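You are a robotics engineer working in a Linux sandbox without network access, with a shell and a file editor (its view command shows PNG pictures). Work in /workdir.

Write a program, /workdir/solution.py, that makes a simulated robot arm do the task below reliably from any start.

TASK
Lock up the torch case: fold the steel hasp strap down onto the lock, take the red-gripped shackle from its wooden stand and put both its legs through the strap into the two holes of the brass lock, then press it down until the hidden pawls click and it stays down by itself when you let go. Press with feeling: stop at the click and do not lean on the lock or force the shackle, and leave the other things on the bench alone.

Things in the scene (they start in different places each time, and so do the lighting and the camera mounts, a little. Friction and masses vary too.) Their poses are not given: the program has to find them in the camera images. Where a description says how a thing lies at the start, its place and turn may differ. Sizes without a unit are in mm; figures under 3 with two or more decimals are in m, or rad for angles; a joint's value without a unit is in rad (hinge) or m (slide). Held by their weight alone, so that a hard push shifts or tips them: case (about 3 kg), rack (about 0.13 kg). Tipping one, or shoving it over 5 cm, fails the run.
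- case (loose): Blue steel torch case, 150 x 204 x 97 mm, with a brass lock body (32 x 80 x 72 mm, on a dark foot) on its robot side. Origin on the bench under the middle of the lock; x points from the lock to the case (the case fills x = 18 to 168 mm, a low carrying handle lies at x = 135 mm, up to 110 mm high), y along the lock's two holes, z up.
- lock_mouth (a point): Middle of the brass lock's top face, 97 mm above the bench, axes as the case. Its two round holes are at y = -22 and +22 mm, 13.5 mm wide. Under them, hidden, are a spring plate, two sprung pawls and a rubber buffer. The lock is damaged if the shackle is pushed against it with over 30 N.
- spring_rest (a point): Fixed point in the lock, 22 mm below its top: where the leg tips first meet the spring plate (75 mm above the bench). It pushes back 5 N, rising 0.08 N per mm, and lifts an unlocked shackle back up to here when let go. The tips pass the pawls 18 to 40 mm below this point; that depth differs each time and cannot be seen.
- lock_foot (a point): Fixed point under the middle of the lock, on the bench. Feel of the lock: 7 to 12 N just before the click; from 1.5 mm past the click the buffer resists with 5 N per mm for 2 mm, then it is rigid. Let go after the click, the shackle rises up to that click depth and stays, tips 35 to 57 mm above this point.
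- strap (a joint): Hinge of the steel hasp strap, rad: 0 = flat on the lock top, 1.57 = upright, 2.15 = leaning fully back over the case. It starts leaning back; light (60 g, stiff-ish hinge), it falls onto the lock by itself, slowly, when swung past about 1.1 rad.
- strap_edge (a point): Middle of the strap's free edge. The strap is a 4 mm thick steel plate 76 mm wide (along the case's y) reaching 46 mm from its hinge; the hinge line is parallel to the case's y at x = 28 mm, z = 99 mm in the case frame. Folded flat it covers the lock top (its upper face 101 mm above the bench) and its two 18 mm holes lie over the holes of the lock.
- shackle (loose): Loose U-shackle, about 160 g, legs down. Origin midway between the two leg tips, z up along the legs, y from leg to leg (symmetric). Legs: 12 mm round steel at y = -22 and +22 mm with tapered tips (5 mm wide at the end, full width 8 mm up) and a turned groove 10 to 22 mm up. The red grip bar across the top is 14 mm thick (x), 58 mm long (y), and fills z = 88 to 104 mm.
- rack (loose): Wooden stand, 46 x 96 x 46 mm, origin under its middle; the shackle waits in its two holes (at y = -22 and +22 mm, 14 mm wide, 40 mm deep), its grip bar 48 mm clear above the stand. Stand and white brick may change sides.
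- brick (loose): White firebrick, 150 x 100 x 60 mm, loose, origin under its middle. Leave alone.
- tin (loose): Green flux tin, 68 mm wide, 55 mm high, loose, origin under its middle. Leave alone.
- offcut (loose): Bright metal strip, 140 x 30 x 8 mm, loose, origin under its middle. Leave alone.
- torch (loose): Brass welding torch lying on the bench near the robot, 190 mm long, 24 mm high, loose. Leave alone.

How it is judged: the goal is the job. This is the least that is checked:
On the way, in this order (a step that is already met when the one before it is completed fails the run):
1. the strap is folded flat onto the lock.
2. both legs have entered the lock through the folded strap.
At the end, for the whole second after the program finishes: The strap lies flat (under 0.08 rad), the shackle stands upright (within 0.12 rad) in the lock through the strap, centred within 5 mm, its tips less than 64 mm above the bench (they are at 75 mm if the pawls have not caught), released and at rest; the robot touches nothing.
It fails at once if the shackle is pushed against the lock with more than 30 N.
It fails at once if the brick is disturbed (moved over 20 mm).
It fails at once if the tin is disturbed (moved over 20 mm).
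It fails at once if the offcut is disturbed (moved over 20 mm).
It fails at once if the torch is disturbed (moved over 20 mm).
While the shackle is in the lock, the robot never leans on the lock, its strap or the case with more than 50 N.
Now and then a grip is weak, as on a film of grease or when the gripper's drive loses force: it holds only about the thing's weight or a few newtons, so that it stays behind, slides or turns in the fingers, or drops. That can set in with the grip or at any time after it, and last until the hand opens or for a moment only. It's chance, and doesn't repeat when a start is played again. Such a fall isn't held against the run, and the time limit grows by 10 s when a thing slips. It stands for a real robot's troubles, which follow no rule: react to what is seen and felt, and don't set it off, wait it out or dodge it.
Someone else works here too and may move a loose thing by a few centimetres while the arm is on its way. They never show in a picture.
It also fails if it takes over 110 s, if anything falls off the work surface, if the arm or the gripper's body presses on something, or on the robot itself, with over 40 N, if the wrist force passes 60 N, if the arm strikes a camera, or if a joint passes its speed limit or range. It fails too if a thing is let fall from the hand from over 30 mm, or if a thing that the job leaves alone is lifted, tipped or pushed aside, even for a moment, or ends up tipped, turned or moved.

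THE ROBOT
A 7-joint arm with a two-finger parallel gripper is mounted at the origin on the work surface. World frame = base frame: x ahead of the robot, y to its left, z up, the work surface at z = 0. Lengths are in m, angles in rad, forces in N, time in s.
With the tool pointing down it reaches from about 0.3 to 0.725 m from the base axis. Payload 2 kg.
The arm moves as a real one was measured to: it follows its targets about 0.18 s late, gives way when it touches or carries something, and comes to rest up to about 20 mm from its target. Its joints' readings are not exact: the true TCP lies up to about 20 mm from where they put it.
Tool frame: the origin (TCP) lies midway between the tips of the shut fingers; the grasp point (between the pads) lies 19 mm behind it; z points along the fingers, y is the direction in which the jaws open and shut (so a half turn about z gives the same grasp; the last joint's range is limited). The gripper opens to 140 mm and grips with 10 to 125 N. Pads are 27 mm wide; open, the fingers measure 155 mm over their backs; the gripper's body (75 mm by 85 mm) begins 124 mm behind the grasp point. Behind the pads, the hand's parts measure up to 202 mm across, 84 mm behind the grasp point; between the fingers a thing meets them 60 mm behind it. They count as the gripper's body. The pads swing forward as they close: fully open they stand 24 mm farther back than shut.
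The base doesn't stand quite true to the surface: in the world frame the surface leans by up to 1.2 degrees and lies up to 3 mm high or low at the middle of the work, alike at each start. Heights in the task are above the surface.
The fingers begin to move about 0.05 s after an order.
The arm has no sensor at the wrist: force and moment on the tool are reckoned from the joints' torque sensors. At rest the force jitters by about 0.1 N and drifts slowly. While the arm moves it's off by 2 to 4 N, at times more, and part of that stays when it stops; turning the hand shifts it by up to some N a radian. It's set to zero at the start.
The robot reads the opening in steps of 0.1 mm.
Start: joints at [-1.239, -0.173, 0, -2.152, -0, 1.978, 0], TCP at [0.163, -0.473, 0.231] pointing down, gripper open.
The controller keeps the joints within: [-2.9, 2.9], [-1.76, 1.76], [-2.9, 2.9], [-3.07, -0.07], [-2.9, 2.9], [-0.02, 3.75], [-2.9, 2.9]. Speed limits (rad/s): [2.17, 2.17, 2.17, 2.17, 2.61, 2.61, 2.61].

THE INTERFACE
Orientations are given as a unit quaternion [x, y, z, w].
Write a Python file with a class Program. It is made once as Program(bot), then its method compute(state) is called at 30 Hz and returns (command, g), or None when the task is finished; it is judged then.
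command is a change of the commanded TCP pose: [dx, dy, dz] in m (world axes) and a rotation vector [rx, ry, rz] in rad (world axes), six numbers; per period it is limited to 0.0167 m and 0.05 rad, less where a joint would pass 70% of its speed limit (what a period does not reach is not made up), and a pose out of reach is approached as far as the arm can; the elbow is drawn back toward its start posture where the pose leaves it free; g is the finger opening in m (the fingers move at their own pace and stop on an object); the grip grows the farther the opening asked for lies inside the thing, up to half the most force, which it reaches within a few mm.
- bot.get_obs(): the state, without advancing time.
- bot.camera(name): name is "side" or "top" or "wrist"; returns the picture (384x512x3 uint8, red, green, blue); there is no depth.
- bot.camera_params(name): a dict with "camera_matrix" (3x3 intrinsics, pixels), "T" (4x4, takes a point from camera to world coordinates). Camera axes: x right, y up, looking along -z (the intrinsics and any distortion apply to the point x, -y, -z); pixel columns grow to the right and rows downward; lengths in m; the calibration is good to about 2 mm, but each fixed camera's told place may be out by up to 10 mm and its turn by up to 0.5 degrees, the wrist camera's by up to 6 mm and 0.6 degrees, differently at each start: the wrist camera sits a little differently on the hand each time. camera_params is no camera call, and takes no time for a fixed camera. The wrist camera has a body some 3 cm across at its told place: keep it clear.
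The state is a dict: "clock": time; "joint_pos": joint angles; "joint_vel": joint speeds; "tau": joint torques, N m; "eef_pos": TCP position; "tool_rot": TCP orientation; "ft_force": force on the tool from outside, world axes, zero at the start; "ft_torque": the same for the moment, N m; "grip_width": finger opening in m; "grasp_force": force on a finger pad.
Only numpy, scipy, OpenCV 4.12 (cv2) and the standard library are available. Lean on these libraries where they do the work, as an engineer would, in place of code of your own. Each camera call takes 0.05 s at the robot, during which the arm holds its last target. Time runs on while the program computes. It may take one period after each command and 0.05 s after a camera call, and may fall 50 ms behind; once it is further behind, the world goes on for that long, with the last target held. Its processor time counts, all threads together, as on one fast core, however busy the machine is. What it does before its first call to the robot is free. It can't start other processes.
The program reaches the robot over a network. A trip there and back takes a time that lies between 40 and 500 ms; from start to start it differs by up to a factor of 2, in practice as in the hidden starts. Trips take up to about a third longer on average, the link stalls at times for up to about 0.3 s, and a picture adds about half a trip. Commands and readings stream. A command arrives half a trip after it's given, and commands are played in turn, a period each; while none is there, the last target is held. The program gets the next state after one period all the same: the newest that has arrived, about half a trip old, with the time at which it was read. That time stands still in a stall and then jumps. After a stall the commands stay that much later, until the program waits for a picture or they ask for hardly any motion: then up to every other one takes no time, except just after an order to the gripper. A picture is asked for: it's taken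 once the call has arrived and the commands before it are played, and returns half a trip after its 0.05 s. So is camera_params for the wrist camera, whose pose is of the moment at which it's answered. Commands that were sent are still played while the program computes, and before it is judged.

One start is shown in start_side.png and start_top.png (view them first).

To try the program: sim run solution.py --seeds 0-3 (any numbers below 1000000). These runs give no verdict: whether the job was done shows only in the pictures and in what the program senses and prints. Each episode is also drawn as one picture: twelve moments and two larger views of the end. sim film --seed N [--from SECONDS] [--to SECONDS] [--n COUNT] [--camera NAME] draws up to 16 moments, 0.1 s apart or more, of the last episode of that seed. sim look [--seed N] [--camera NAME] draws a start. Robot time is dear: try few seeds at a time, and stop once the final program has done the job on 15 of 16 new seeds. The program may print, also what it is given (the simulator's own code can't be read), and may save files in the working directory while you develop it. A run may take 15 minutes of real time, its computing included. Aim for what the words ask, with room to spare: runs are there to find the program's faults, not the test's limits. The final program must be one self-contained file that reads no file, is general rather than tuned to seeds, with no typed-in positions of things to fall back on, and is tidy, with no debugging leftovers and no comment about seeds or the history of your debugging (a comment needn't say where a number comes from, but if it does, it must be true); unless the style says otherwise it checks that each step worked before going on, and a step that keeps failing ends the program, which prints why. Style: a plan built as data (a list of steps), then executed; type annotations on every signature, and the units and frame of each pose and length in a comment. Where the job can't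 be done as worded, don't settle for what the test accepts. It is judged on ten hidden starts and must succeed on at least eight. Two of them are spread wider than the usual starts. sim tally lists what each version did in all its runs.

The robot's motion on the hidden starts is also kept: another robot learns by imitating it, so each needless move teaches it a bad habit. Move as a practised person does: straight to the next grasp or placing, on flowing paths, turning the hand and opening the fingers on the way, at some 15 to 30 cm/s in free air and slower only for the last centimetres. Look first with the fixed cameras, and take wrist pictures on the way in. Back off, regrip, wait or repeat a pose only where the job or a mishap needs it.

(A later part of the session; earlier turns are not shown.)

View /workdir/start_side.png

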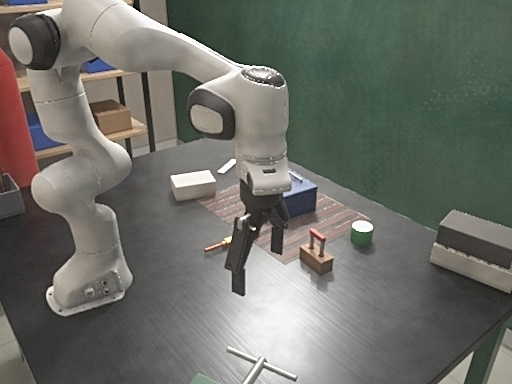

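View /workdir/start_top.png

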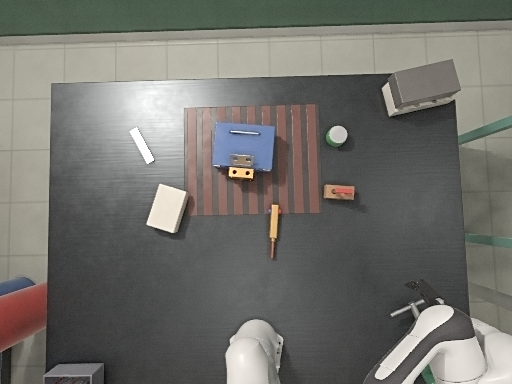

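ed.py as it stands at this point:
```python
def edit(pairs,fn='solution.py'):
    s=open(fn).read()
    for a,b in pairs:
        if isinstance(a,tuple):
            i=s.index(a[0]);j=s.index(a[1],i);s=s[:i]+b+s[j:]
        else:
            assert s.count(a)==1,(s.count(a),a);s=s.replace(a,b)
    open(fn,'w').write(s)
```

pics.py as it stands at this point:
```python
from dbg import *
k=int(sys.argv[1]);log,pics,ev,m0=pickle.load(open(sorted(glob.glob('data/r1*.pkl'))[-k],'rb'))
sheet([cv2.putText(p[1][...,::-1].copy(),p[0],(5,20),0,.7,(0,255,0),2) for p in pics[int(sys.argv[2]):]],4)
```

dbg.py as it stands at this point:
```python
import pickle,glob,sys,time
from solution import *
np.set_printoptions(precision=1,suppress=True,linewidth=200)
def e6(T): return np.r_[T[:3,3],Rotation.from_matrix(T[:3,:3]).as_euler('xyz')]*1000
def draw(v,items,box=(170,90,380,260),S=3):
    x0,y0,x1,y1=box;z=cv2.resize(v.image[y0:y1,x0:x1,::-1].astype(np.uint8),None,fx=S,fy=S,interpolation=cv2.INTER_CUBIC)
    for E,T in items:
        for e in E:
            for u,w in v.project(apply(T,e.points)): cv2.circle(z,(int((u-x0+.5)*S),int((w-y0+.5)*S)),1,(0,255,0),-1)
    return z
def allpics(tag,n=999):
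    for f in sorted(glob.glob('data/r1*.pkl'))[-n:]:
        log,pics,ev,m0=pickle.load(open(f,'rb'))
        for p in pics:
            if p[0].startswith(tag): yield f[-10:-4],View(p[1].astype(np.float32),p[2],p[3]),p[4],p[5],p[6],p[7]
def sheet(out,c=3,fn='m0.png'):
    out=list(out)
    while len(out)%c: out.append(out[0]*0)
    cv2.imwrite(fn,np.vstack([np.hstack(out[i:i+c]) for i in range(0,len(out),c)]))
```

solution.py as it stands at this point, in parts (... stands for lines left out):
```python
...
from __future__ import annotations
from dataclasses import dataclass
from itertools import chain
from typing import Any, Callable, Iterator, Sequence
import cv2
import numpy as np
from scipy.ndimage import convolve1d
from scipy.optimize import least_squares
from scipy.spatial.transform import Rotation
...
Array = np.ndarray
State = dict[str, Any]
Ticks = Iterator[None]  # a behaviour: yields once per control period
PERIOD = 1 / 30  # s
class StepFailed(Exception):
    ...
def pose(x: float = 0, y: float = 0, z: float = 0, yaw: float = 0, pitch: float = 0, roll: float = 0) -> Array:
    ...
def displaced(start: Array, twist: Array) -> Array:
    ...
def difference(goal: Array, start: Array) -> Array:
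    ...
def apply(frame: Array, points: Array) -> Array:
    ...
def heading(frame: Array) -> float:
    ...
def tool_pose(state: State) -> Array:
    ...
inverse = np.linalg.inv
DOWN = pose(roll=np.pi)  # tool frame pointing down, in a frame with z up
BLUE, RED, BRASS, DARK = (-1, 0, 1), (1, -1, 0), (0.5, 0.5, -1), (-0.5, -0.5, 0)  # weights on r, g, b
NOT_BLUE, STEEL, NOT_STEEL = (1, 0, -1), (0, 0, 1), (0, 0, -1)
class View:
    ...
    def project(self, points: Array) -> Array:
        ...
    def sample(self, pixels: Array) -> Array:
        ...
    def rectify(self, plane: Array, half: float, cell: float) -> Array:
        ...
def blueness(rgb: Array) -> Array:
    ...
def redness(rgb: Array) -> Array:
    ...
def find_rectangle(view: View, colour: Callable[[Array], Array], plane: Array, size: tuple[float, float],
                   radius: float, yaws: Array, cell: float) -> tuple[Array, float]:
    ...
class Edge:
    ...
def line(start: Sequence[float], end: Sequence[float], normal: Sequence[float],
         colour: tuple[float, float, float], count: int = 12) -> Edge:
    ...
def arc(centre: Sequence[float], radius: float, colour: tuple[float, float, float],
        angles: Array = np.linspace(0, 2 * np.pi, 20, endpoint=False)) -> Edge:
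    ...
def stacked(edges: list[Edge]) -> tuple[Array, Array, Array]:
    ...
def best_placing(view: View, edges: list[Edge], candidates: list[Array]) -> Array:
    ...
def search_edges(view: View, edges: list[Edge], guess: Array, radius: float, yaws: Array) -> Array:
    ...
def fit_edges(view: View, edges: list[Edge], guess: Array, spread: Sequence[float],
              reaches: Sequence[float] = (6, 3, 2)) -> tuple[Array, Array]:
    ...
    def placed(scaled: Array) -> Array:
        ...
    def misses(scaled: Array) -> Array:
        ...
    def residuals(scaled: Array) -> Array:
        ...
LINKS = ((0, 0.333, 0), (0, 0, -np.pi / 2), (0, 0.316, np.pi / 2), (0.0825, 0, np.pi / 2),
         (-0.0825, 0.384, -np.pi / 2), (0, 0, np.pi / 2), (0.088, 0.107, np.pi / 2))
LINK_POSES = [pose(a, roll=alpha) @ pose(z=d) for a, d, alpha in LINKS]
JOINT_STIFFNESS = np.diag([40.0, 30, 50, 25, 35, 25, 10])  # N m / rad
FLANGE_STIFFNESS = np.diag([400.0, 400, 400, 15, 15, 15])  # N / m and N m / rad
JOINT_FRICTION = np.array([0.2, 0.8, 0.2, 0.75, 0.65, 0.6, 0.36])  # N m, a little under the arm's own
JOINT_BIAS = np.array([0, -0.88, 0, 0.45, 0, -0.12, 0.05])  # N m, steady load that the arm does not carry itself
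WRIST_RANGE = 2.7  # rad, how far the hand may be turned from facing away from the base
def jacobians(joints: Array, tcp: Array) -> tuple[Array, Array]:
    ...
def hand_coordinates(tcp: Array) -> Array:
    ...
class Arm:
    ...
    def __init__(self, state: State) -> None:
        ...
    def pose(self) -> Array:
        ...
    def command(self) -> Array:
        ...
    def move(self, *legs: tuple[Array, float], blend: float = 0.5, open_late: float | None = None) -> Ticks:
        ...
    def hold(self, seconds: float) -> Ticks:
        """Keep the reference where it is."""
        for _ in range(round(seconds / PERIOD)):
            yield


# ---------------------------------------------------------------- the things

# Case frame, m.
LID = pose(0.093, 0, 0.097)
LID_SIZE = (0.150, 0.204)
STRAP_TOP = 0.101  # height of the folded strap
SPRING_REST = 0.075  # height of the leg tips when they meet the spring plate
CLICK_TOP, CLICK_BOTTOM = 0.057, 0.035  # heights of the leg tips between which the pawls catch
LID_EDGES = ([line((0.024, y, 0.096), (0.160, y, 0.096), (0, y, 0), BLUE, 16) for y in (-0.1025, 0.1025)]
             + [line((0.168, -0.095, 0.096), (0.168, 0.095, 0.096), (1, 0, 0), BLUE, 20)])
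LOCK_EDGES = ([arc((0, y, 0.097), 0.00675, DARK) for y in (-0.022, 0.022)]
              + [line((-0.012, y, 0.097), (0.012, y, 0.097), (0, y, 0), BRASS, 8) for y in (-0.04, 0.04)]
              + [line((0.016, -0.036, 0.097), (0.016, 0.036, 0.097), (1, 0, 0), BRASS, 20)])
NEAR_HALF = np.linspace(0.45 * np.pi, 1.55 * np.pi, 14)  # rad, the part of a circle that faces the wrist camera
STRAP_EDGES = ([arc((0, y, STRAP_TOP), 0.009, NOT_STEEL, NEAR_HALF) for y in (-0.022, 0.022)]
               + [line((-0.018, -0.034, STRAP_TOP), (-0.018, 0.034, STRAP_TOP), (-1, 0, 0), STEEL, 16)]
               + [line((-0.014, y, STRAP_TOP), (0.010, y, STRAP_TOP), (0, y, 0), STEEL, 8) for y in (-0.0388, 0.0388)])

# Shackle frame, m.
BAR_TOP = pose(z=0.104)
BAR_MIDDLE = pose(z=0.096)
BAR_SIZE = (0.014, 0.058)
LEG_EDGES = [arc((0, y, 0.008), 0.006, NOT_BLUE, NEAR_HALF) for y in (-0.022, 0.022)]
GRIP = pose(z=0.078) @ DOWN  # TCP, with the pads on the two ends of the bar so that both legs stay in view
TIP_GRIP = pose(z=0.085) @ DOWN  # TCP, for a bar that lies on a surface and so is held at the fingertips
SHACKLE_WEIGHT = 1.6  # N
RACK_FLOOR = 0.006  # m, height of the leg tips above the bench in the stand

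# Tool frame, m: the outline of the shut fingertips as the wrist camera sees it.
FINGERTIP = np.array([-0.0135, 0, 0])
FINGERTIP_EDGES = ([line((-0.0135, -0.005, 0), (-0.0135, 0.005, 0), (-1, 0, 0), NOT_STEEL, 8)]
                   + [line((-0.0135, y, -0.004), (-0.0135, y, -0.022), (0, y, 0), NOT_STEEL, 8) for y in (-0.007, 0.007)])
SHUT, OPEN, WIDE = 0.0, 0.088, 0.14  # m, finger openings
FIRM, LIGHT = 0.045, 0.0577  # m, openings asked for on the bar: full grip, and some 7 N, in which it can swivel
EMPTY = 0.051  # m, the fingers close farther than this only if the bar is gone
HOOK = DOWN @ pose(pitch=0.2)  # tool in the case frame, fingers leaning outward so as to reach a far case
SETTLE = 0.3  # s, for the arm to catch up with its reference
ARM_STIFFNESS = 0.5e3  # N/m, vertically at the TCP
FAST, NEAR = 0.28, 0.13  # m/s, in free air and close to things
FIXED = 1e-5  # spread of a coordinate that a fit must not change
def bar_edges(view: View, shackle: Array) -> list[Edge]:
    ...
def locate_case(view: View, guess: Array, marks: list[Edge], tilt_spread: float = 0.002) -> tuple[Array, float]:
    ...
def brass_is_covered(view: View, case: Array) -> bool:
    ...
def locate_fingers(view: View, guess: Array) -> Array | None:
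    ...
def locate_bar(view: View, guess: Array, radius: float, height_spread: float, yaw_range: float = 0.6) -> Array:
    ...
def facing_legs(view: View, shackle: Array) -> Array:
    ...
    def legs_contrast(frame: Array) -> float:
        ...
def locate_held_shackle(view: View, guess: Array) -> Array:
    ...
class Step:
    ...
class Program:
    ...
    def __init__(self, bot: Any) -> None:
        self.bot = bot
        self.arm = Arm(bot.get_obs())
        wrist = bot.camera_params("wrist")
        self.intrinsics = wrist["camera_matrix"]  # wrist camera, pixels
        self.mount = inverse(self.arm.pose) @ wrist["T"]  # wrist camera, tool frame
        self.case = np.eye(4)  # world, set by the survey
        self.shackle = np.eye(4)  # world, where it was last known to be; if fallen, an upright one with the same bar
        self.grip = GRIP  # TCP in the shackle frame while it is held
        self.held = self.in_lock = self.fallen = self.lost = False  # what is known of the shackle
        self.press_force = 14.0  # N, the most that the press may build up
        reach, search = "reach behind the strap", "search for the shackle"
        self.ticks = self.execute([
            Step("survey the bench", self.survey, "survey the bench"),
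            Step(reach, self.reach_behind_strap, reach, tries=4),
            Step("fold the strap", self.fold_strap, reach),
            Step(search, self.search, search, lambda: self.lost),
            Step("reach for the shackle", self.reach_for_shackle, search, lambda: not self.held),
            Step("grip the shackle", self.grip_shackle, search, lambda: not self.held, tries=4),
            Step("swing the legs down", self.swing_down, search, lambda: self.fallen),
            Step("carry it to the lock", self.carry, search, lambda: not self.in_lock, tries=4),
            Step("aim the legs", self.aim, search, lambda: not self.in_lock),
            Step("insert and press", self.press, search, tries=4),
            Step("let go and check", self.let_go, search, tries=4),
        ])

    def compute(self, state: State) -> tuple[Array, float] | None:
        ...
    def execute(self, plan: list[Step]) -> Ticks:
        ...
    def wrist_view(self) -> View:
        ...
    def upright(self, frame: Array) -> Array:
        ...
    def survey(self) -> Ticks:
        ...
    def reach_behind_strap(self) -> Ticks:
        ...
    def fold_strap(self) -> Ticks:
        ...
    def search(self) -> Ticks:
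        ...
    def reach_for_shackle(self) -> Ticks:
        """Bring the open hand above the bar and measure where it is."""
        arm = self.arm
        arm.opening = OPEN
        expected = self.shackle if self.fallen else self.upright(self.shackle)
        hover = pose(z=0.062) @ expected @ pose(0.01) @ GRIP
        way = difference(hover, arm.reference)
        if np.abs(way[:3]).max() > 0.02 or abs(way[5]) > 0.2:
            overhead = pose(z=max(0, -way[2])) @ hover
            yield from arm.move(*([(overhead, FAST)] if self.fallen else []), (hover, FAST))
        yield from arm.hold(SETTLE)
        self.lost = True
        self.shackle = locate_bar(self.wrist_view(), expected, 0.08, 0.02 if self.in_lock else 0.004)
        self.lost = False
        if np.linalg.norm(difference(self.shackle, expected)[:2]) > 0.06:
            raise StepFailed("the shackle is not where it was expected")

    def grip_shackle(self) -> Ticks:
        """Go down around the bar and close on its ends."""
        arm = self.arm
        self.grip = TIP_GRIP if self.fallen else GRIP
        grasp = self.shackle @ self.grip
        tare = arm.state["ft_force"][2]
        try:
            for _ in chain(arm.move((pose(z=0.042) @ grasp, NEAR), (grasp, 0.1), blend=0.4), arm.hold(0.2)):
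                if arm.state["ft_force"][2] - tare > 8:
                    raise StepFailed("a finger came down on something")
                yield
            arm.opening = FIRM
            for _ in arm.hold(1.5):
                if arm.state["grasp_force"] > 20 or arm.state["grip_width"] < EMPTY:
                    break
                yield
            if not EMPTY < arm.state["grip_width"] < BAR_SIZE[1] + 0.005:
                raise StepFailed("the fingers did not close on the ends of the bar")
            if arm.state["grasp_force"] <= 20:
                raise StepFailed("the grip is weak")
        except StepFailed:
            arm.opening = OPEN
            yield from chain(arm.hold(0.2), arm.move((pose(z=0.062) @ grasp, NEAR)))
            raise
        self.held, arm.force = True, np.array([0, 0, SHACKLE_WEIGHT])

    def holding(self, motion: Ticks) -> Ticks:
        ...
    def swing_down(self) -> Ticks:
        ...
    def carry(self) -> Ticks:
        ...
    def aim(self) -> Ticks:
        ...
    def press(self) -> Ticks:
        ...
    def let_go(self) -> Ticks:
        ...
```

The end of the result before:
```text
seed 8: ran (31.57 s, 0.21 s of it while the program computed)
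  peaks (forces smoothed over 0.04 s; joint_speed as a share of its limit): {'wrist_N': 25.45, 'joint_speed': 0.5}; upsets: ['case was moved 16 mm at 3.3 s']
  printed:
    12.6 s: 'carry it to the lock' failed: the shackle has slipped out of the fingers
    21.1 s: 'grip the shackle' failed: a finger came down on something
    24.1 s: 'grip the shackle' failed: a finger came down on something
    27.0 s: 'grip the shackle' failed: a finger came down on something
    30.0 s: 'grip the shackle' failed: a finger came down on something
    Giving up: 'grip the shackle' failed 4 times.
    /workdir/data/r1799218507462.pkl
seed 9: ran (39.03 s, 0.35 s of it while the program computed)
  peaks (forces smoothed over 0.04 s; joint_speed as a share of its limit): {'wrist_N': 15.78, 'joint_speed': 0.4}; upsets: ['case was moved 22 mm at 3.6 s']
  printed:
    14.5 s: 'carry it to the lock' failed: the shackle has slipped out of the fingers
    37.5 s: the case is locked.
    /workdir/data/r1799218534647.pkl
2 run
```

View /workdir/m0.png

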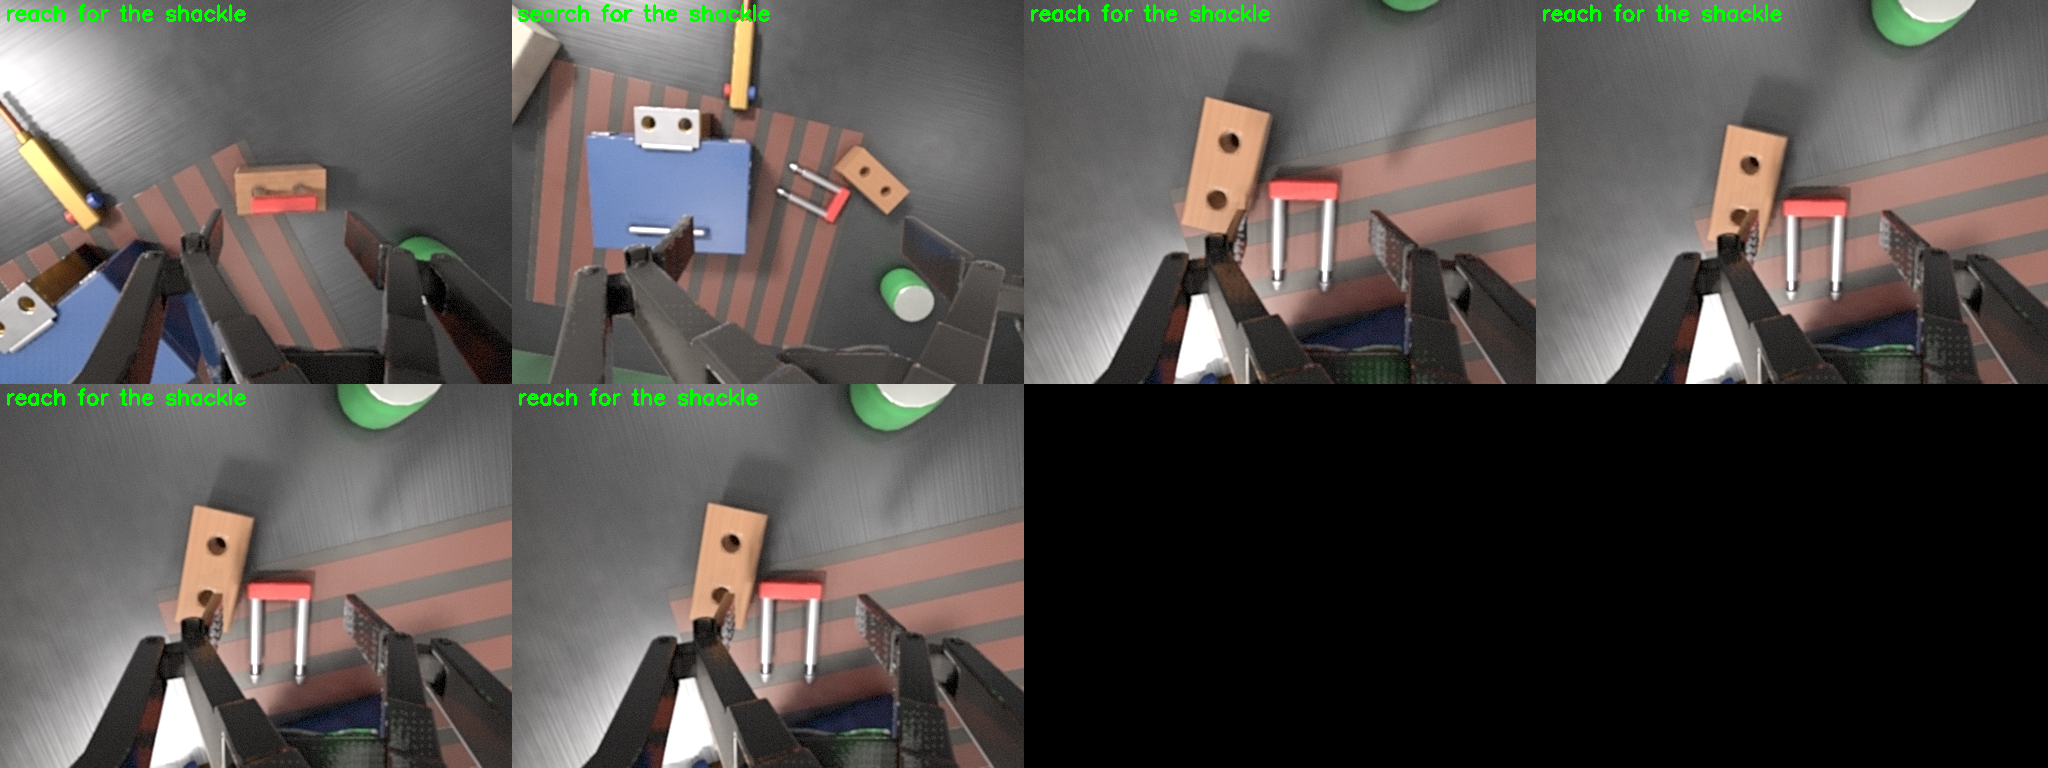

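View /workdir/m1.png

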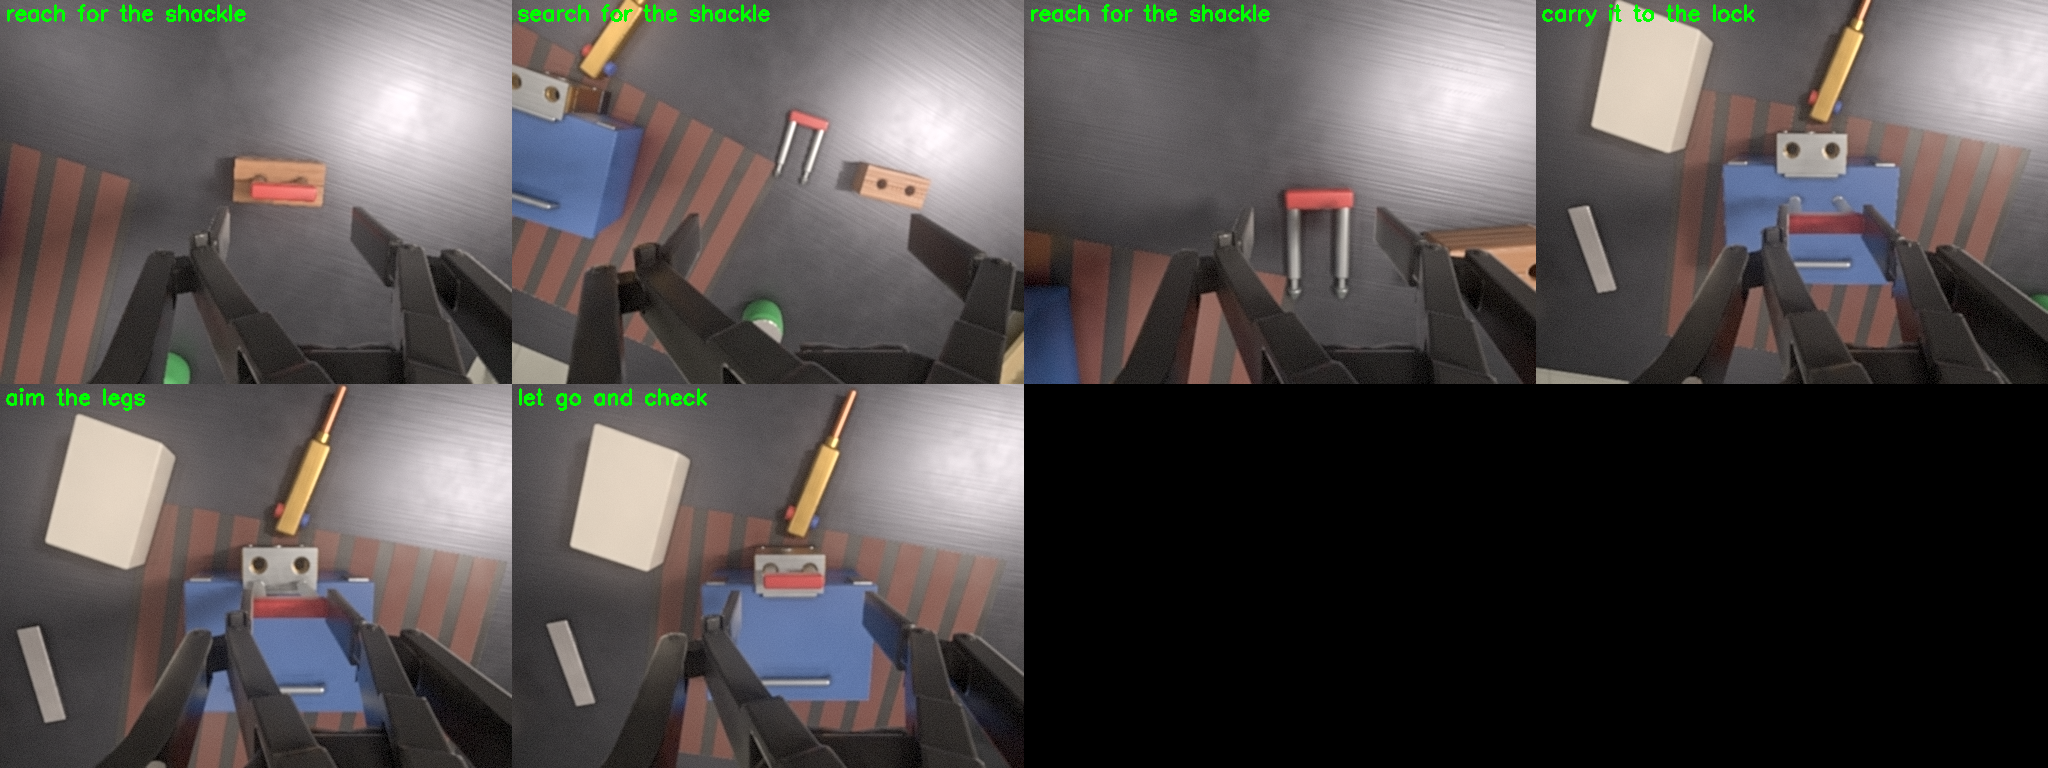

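```bash
cd /workdir; python3 - <<'E'
from ed import edit
edit([
("SHUT, OPEN, WIDE = 0.0, 0.088, 0.14  # m","SHUT, NARROW, SNUG, OPEN, WIDE = 0.0, 0.03, 0.076, 0.088, 0.14  # m"),
("        self.grip = GRIP  # TCP in","        self.stand = np.eye(4)  # world, the shackle's pose in its stand\n        self.grip = GRIP  # TCP in"),
(('    def grip_shackle','                if arm.state["ft_force"][2] - tare > 8'),'''    def go_down(self, grasp: Array) -> Ticks:
        """Lower the open fingers to the world TCP pose `grasp`, making room if the bar has fallen beside the stand."""
        arm = self.arm
        if not self.fallen:
            yield from arm.move((pose(z=0.042) @ grasp, NEAR), (grasp, 0.1), blend=0.4)
        elif np.linalg.norm(difference(grasp, self.stand)[:2]) > 0.11:
            arm.opening = SNUG
            yield from arm.move((pose(z=0.05) @ grasp, NEAR), (grasp, 0.04))
        else:
            arm.opening = NARROW
            yield from chain(arm.move((pose(z=0.055) @ grasp, NEAR), (pose(z=0.028) @ grasp, 0.04)), arm.hold(SETTLE))
            for arm.opening in np.linspace(NARROW, OPEN, 30):
                yield
            arm.opening = SNUG
            yield from arm.move((grasp, 0.04))
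        yield from arm.hold(0.2)

    def grip_shackle(self) -> Ticks:
        """Go down around the bar and close on its ends."""
        arm = self.arm
        if not (self.fallen or self.in_lock):
            self.stand = self.shackle.copy()
        self.grip = TIP_GRIP if self.fallen else GRIP
        grasp = self.shackle @ self.grip
        tare = arm.state["ft_force"][2]
        try:
            for _ in self.go_down(grasp):
'''),
('''            arm.opening = OPEN
            yield from chain(arm.hold(0.2), arm.move((pose(z=0.062)''','''            arm.opening = SNUG
            yield from chain(arm.hold(0.2), arm.move((pose(z=0.062)'''),
])
E
cat > inj_tail.py <<'E'

class Program(Program):
    """fault injection: (step, delay, opening, duration); ends when the hand opens"""
    def compute(s,st):
        r=super().compute(st)
        tag,delay,op,dur=FAULT
        if r is not None and s.tag==tag and not hasattr(s,'n'): s.n=0
        if r is not None and hasattr(s,'n'):
            s.n+=1
            if r[1]>.06: s.n=1e6
            if delay<s.n/30<delay+dur and r[1]==FIRM: return r[0],op
        return r
E
go(){ (cat solution.py dev_tail.py inj_tail.py; echo "FAULT=$1") > dev$2.py; sim run dev$2.py --seeds $2 | grep -v drawn; }
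go "('carry it to the lock',1.2,.062,.2)" 8; go "('insert and press',.8,.05802,20)" 14; go "('carry it to the lock',0,.059,.7)" 15; go "('aim the legs',0,.062,.2)" 16; python3 rep.py 4;  python3 pics.py 1 2; cp m0.png m1.png; python3 pics.py 4 2
```

View /workdir/m0.png

View /workdir/m1.png

```text
seed 8: ran (35.07 s, 0.23 s of it while the program computed)
  peaks (forces smoothed over 0.04 s; joint_speed as a share of its limit): {'wrist_N': 4.94, 'joint_speed': 0.5}; upsets: ['case was moved 16 mm at 3.3 s']
  printed:
    12.6 s: 'carry it to the lock' failed: the shackle has slipped out of the fingers
    19.3 s: 'reach for the shackle' failed: the red bar's outline cannot be made out
    27.2 s: 'reach for the shackle' failed: the red bar's outline cannot be made out
    33.6 s: 'reach for the shackle' failed: the red bar's outline cannot be made out
    Giving up: 'reach for the shackle' failed 3 times.
    /workdir/data/r1799218662436.pkl
1 run
seed 14: stopped at 20.06 s: the arm or the gripper's body pressed on something with over 40 N (gripper body on shackle_c6) (20.06 s, 0.23 s of it while the program computed)
  peaks (forces smoothed over 0.04 s; joint_speed as a share of its limit): {'wrist_N': 10.77, 'joint_speed': 0.42}
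1 run
seed 15: ran (31.38 s, 0.24 s of it while the program computed)
  peaks (forces smoothed over 0.04 s; joint_speed as a share of its limit): {'wrist_N': 15.17, 'joint_speed': 0.4}
  printed:
    12.6 s: 'carry it to the lock' failed: the shackle has slipped out of the fingers
    29.8 s: the case is locked.
    /workdir/data/r1799218777500.pkl
1 run
seed 16: ran (40.97 s, 0.25 s of it while the program computed)
  peaks (forces smoothed over 0.04 s; joint_speed as a share of its limit): {'wrist_N': 6.79, 'joint_speed': 0.43}; upsets: ['case was moved 20 mm at 2.9 s']
  printed:
    4.3 s: 'reach behind the strap' failed: the fingertips cannot be made out against the lid
    15.8 s: 'aim the legs' failed: the shackle has slipped out of the fingers
    36.2 s: 'carry it to the lock' failed: the shackle's legs cannot be made out
    37.3 s: 'carry it to the lock' failed: the shackle's legs cannot be made out
    38.4 s: 'carry it to the lock' failed: the shackle's legs cannot be made out
    39.5 s: 'carry it to the lock' failed: the shackle's legs cannot be made out
    Giving up: 'carry it to the lock' failed 4 times.
    /workdir/data/r1799218865874.pkl
1 run
data/r1799218534647.pkl [0.9, 4.7, 7.5, 10.7, 12.6, 16.8, 19.5, 21.3, 27.6, 29.4, 31.2, 35.0, 37.5]
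  mount [-1.7  2.2] top err [-21.1 -24.3   6.7] bar err [ -25.6 -156.5  -88.3]
  case [493.8 -79.7   7.1 -27.5   7.6 155. ] vs P1 [-0.3 -1.9  0.4 -0.  -0.1 -1.6] inhand [  4.8   0.4  -6.1  -0.1 -81.1   1.7]
  tip@103 [ -1.5   1.  101.4   3.6   1.6  -4.6] @82 [-1.1  1.1 81.2  2.8  0.6 -2.3] spring z 80.9 end z 52.6 F 10.6 Fmax 16.0
  final [ 1.6  0.6 46.2  0.  -0.   8.4]
data/r1799218662436.pkl [0.6, 4.2, 6.7, 9.0, 10.7, 14.4, 23.8, 30.4]
  mount [-4.1 -1.4] top err [14.6  5.5  5.9] bar err [ 9.9 -3.2  4.5]
  missing 'aim the legs'
data/r1799218777500.pkl [0.8, 4.6, 7.5, 9.6, 11.4, 15.0, 17.6, 19.4, 21.9, 23.7, 27.4, 29.8]
  mount [-2.7 -5.6] top err [  8.4 -21.2   7.9] bar err [ 12.8 -14.9   6.9]
  case [ 532.2   18.6   11.5  -21.2   -8.4 -285.7] vs P1 [ 0.1 -1.8  3.6 -0.4 -0.5  1.3] inhand [ -8.6   1.3   2.8  -0.2  36.2 -24.9]
  tip@103 [ -0.7  -0.3 102.9  -1.9   3.4  -2.7] @82 [-0.8 -0.1 80.7 -1.6  0.1 -1.6] spring z 74.6 end z 48.0 F 12.1 Fmax 17.3
  final [ 3.2  1.  42.6  0.  -0.  14.5]
data/r1799218865874.pkl [0.6, 5.8, 8.2, 10.7, 12.5, 15.2, 17.5, 22.3, 26.8, 34.5]
  mount [-6.3 -0.3] top err [ 32.6 -10.    6.2] bar err [ 37.3  67.6 -81.8]
  missing 'aim the legs'
```

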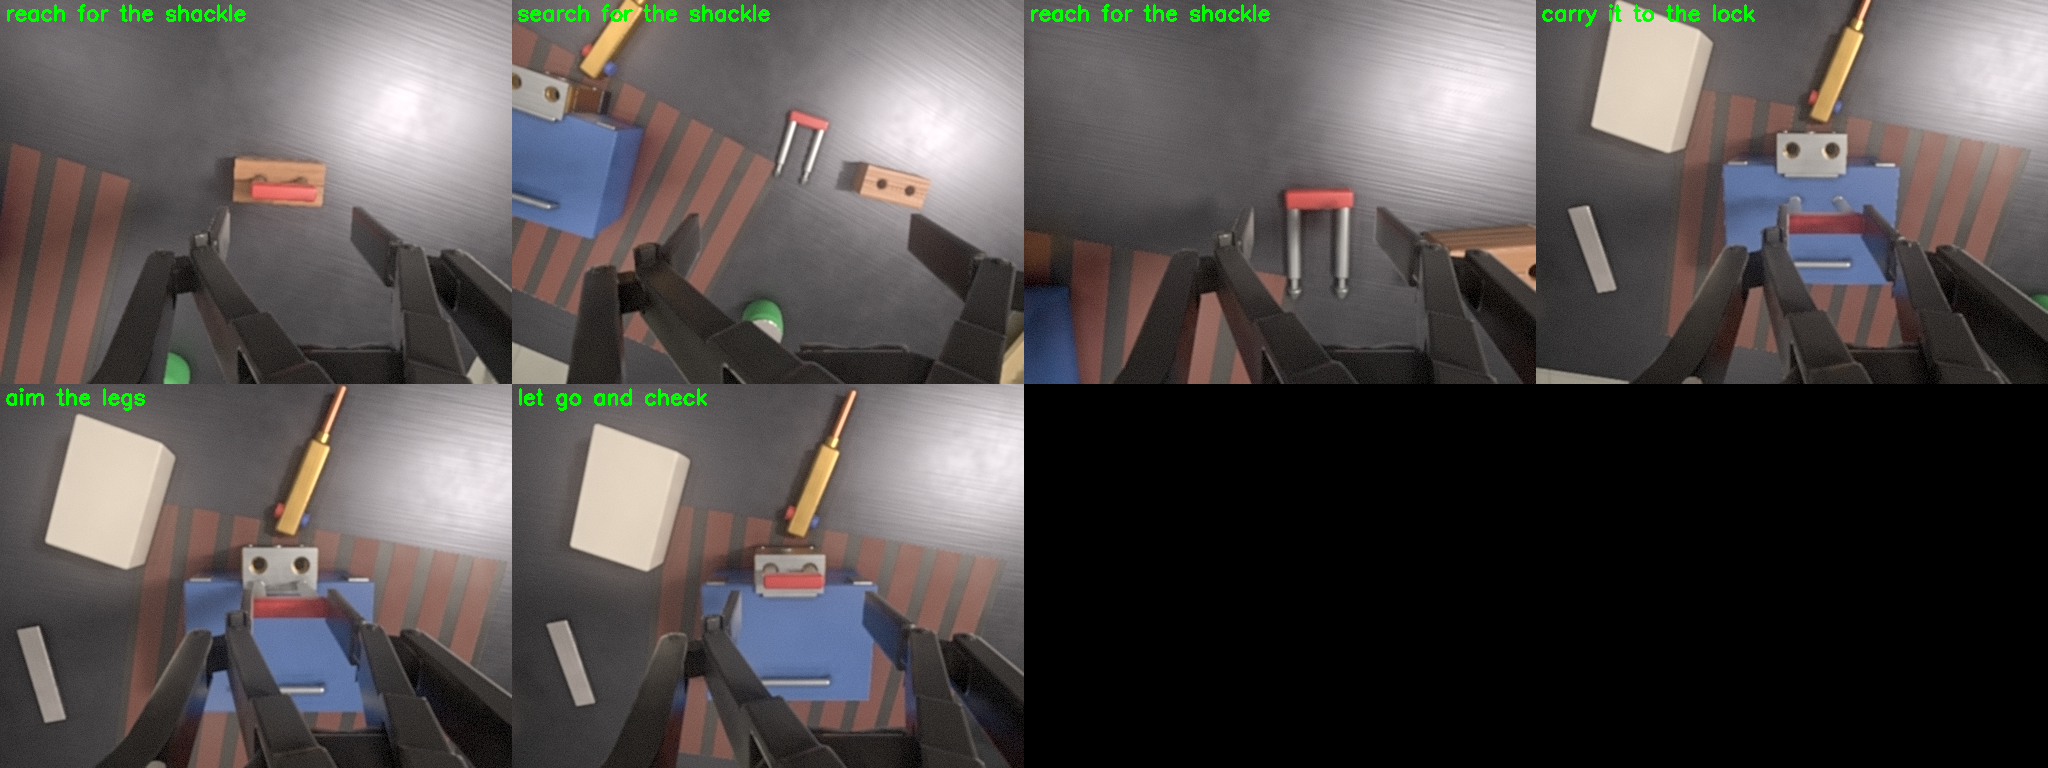

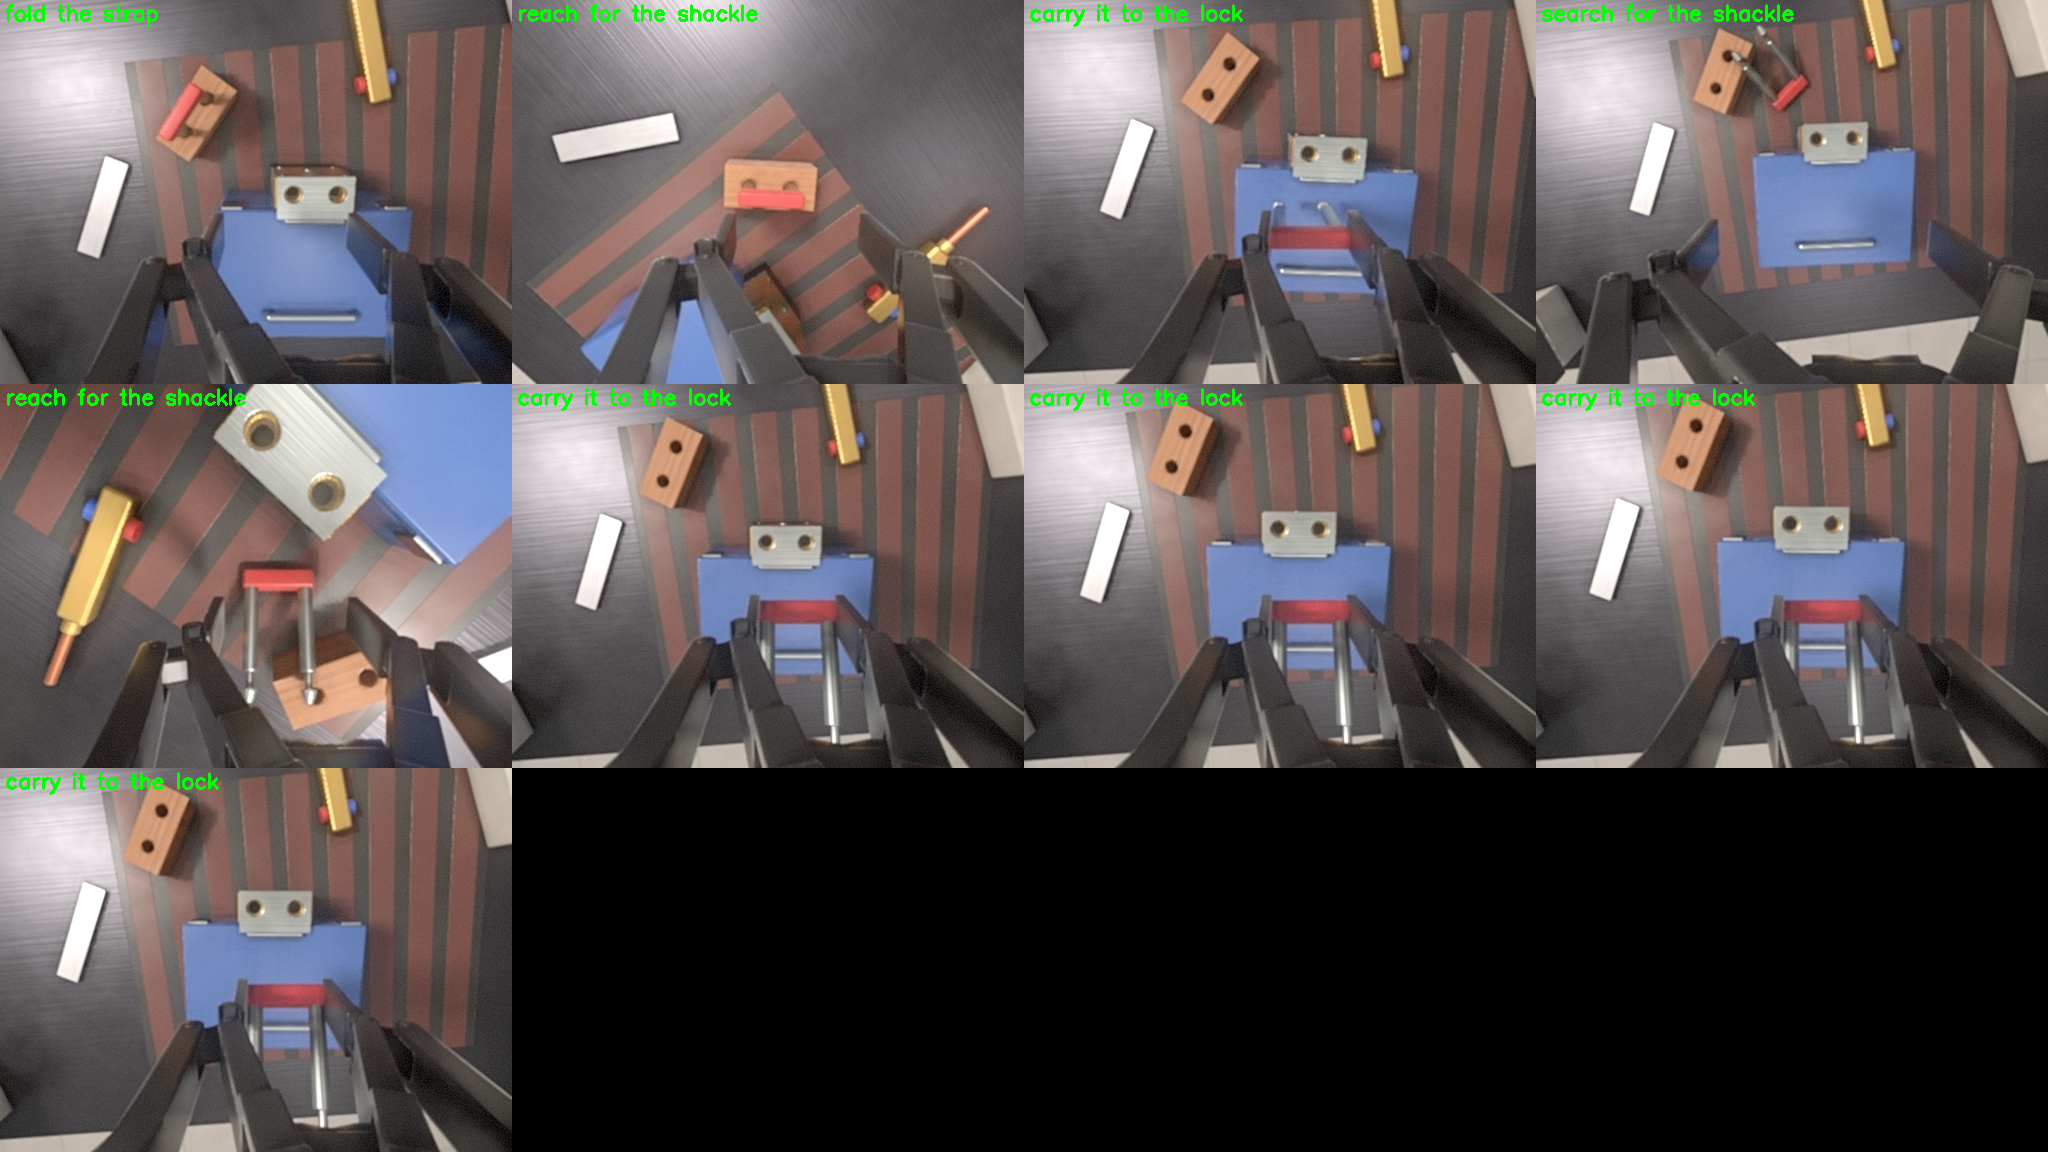

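```bash
cd /workdir; sim film --seed 14 --from 17.5 --to 20.1 --n 8 --camera wrist; python3 pics.py 3 3
```

View /workdir/m0.png

```text
picture: /workdir/pics/part_0_14.png
```

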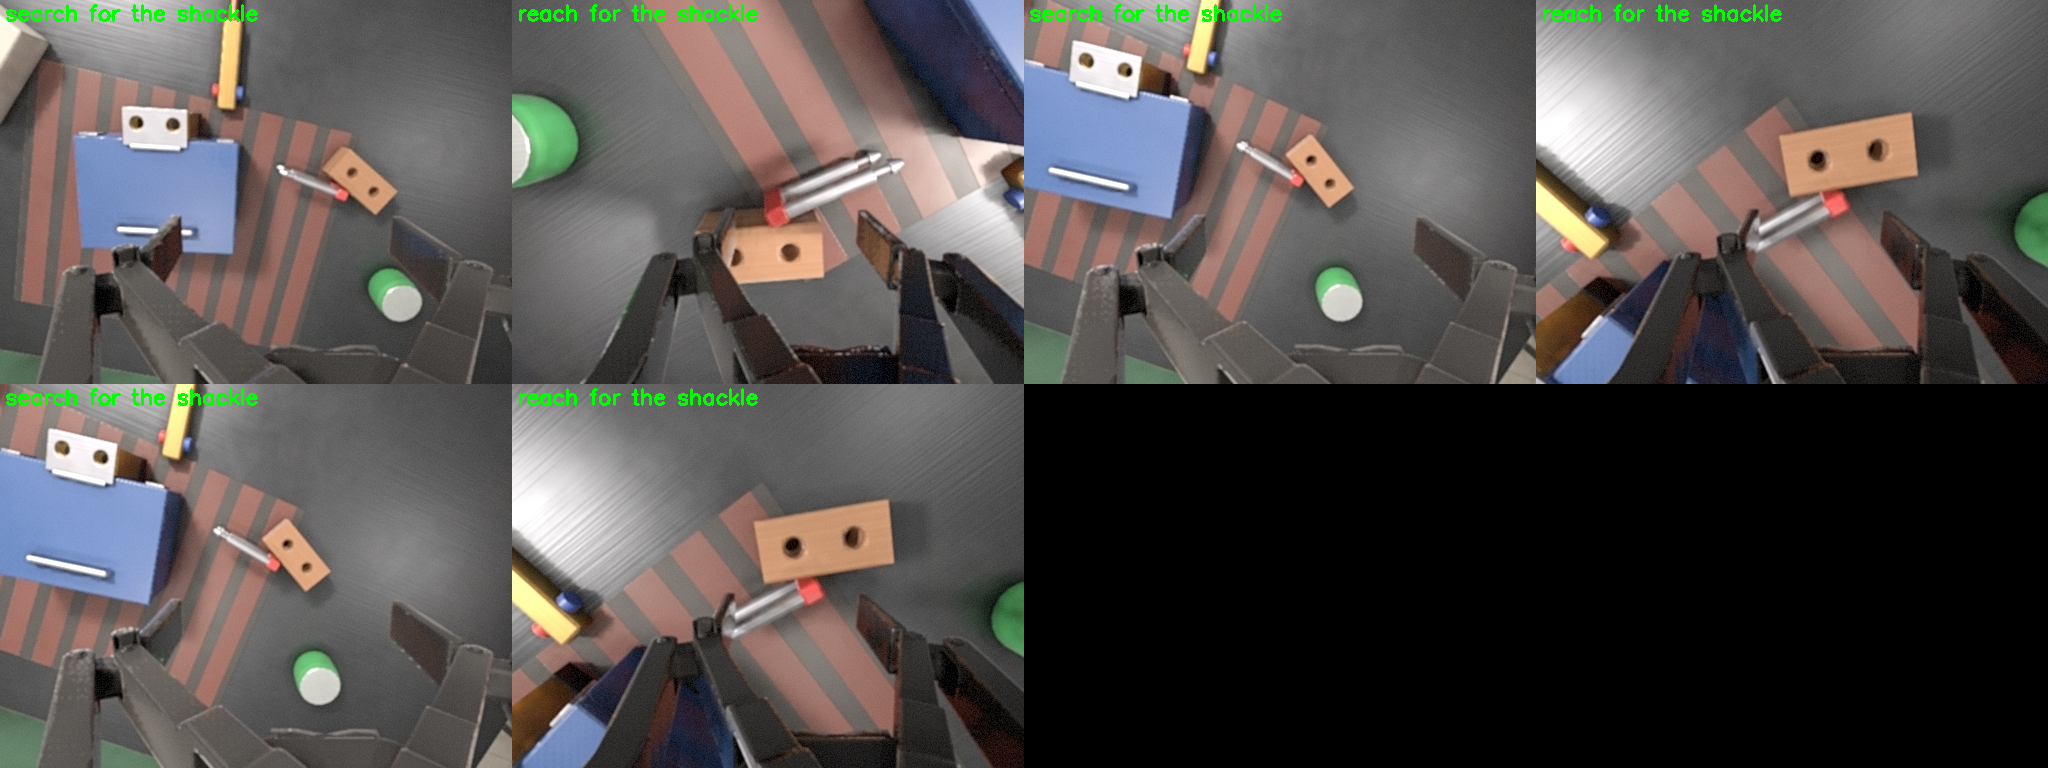

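View /workdir/pics/part_0_14.png

```bash
cd /workdir; sed -n '/    def carry/,$p' solution.py; cat > t12.py <<'E'
from dbg import *
for f,v,tool,case,sh,g in allpics('reach behind',5):
    c,seen=locate_case(v,case,LOCK_EDGES,.015);print(f,e6(inverse(case)@c),seen,locate_fingers(v,tool) is not None)
    eye, tip = apply(inverse(c), np.array([v.camera[:3, 3], apply(tool, FINGERTIP)]));print((eye + (tip - eye) * (eye[2] - LID[2, 3]) / (eye[2] - tip[2]))*1000)
E
python3 t12.py
```

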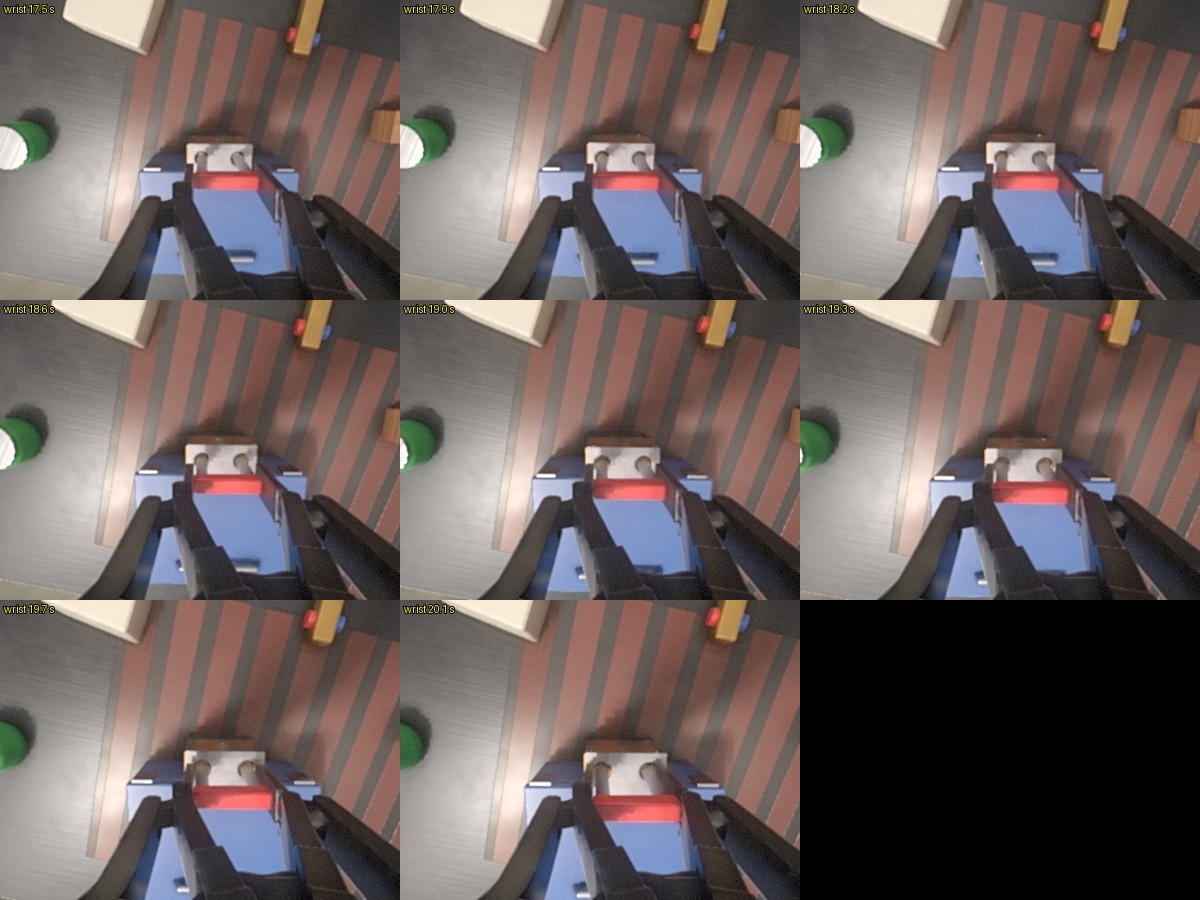

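```text
    def carry(self) -> Ticks:
        """Lift the shackle and bring it over the lid, against which its seat in the fingers is measured."""
        arm = self.arm
        here = arm.reference @ inverse(self.grip)
        tips = apply(inverse(self.case), here[:3, 3])  # case frame
        goal = self.case @ pose(0.05, np.clip(tips[1], -0.035, 0.035), 0.135)
        legs = []
        if tips[2] < 0.11:
            clear = pose(z=max(0, 0.08 - tips[2])) @ here  # out of the stand and above the things on the bench
            way = difference(goal, clear)
            share = max(0, 1 - 0.2 / np.linalg.norm(way[:2]))  # of the way, by which it must be above the case
            legs = [(clear, 0.16), (displaced(clear, way * (share, share, 1, share, share, share)), FAST)]
        yield from self.holding(arm.move(*((shackle @ self.grip, speed) for shackle, speed in legs + [(goal, FAST)])))
        view = self.wrist_view()
        case, _ = locate_case(view, self.case, STRAP_EDGES)
        if np.linalg.norm(difference(case, self.case)[:3]) > 0.015:
            self.case = case
        self.grip = inverse(locate_held_shackle(view, arm.pose @ inverse(self.grip))) @ arm.pose

    def aim(self) -> Ticks:
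        """Hold the legs just short of the holes and measure the lock from there."""
        arm = self.arm
        yield from self.holding(chain(arm.move((self.case @ pose(0.006, 0, 0.120) @ self.grip, NEAR), blend=0.4),
                                      arm.hold(SETTLE)))
        view = self.wrist_view()
        expected = self.case
        self.case, seen = locate_case(view, expected, STRAP_EDGES)
        if seen < 0.4:
            raise StepFailed("the strap's holes cannot be made out")
        if np.linalg.norm(difference(self.case, expected)[:2]) > 0.015:
            raise StepFailed("the lock is not where it was expected")

    def press(self) -> Ticks:
        """Slide the legs in and press with a bounded force until they meet the buffer behind the click."""
        arm = self.arm
        mouth = self.case @ pose(z=STRAP_TOP) @ self.grip  # TCP, world, with the tips level with the strap
        tare = arm.state["ft_force"][2]
        if not self.in_lock:
            yield from self.holding(arm.move((pose(z=0.008) @ mouth, 0.06), blend=0.3))
        start = arm.reference
        trace: dict[float, tuple[float, float]] = {}  # by time (s): height of the tips (m, case frame), force (N)
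        sunk = 0.0  # m, of the reference below `start`
        for _ in self.holding(arm.hold(12.0)):
            now, force = arm.state["clock"], arm.state["ft_force"][2] - tare
            height = arm.pose[2, 3] - mouth[2, 3] + STRAP_TOP
            trace[now] = height, force
            before = [f for h, f in trace.values() if h > height + 0.001][-4:]  # forces up to the last millimetre
            stuck = now - min(t for t, (h, _) in trace.items() if h <= height + 0.001)  # s, spent in that millimetre
            if height > SPRING_REST + 0.008 and (force > 9 or stuck > 1.5):
                yield from arm.move((pose(z=0.03) @ mouth, NEAR))
                raise StepFailed("the legs met the strap instead of going into the holes")
            at_buffer = height < CLICK_TOP + 0.007 and stuck > 0.06 and force > np.mean(before or [0]) + 3
            if at_buffer or stuck > 1.8 or height < CLICK_BOTTOM - 0.012 or force > self.press_force + 6:
                break
            limit = start[2, 3] - arm.pose[2, 3] + self.press_force / ARM_STIFFNESS
            sunk = min(sunk + 0.03 * PERIOD, limit)
            arm.reference = pose(z=-sunk) @ start
            yield
        self.in_lock = True

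    def let_go(self) -> Ticks:
        """Ease off, open, rise, and look whether the shackle stays down."""
        arm = self.arm
        arm.force = np.zeros(3)
        yield from arm.move((pose(z=-0.005) @ arm.pose, 0.2), blend=0.1)
        arm.opening, self.held = OPEN, False
        yield from arm.hold(0.2)
        above = self.case @ pose(z=SPRING_REST + 0.06) @ GRIP
        yield from arm.move((above, 0.2))
        yield from arm.hold(SETTLE)
        view = self.wrist_view()
        self.case, _ = locate_case(view, self.case, STRAP_EDGES)
        self.shackle, self.lost = self.case @ pose(z=0.06), True
        self.shackle = locate_bar(view, self.shackle, 0.02, 0.02)
        tips = apply(inverse(self.case), self.shackle[:3, 3])  # case frame
        if np.linalg.norm(tips[:2]) > 0.008 or tips[2] < CLICK_BOTTOM - 0.018:
            raise StepFailed("the shackle does not stand in the lock")
        self.lost = False
        if tips[2] > (CLICK_TOP + SPRING_REST) / 2:
            self.shackle = self.case @ pose(z=SPRING_REST)
            self.press_force = min(self.press_force + 3, 20)
            raise StepFailed("the shackle came back up")
507462 [ 19.5   1.1   6.7 -25.8   3.1 -36.3] 0.99 True
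[87.6  7.2 97. ]
534647 [-23.8 -17.4   7.1 -27.5   7.7 -43.4] 0.9800000000000001 True
[130.2  27.7  97. ]
662436 [ 19.5   1.1   6.7 -25.8   3.1 -36.3] 0.99 True
[87.6  7.2 97. ]
777500 [ 17.  -23.3   8.5 -20.7  -7.9  13. ] 0.95 True
[89.5 24.5 97. ]
865874 [ 39.9  -7.7   7.8 -18.8  -9.   -1.2] 0.825 True
[67.1  9.5 97. ]
865874 [-0.3  0.6 -0.2 -9.1 -3.4 -3.9] 0.85 True
[112.9   4.8  97. ]
```

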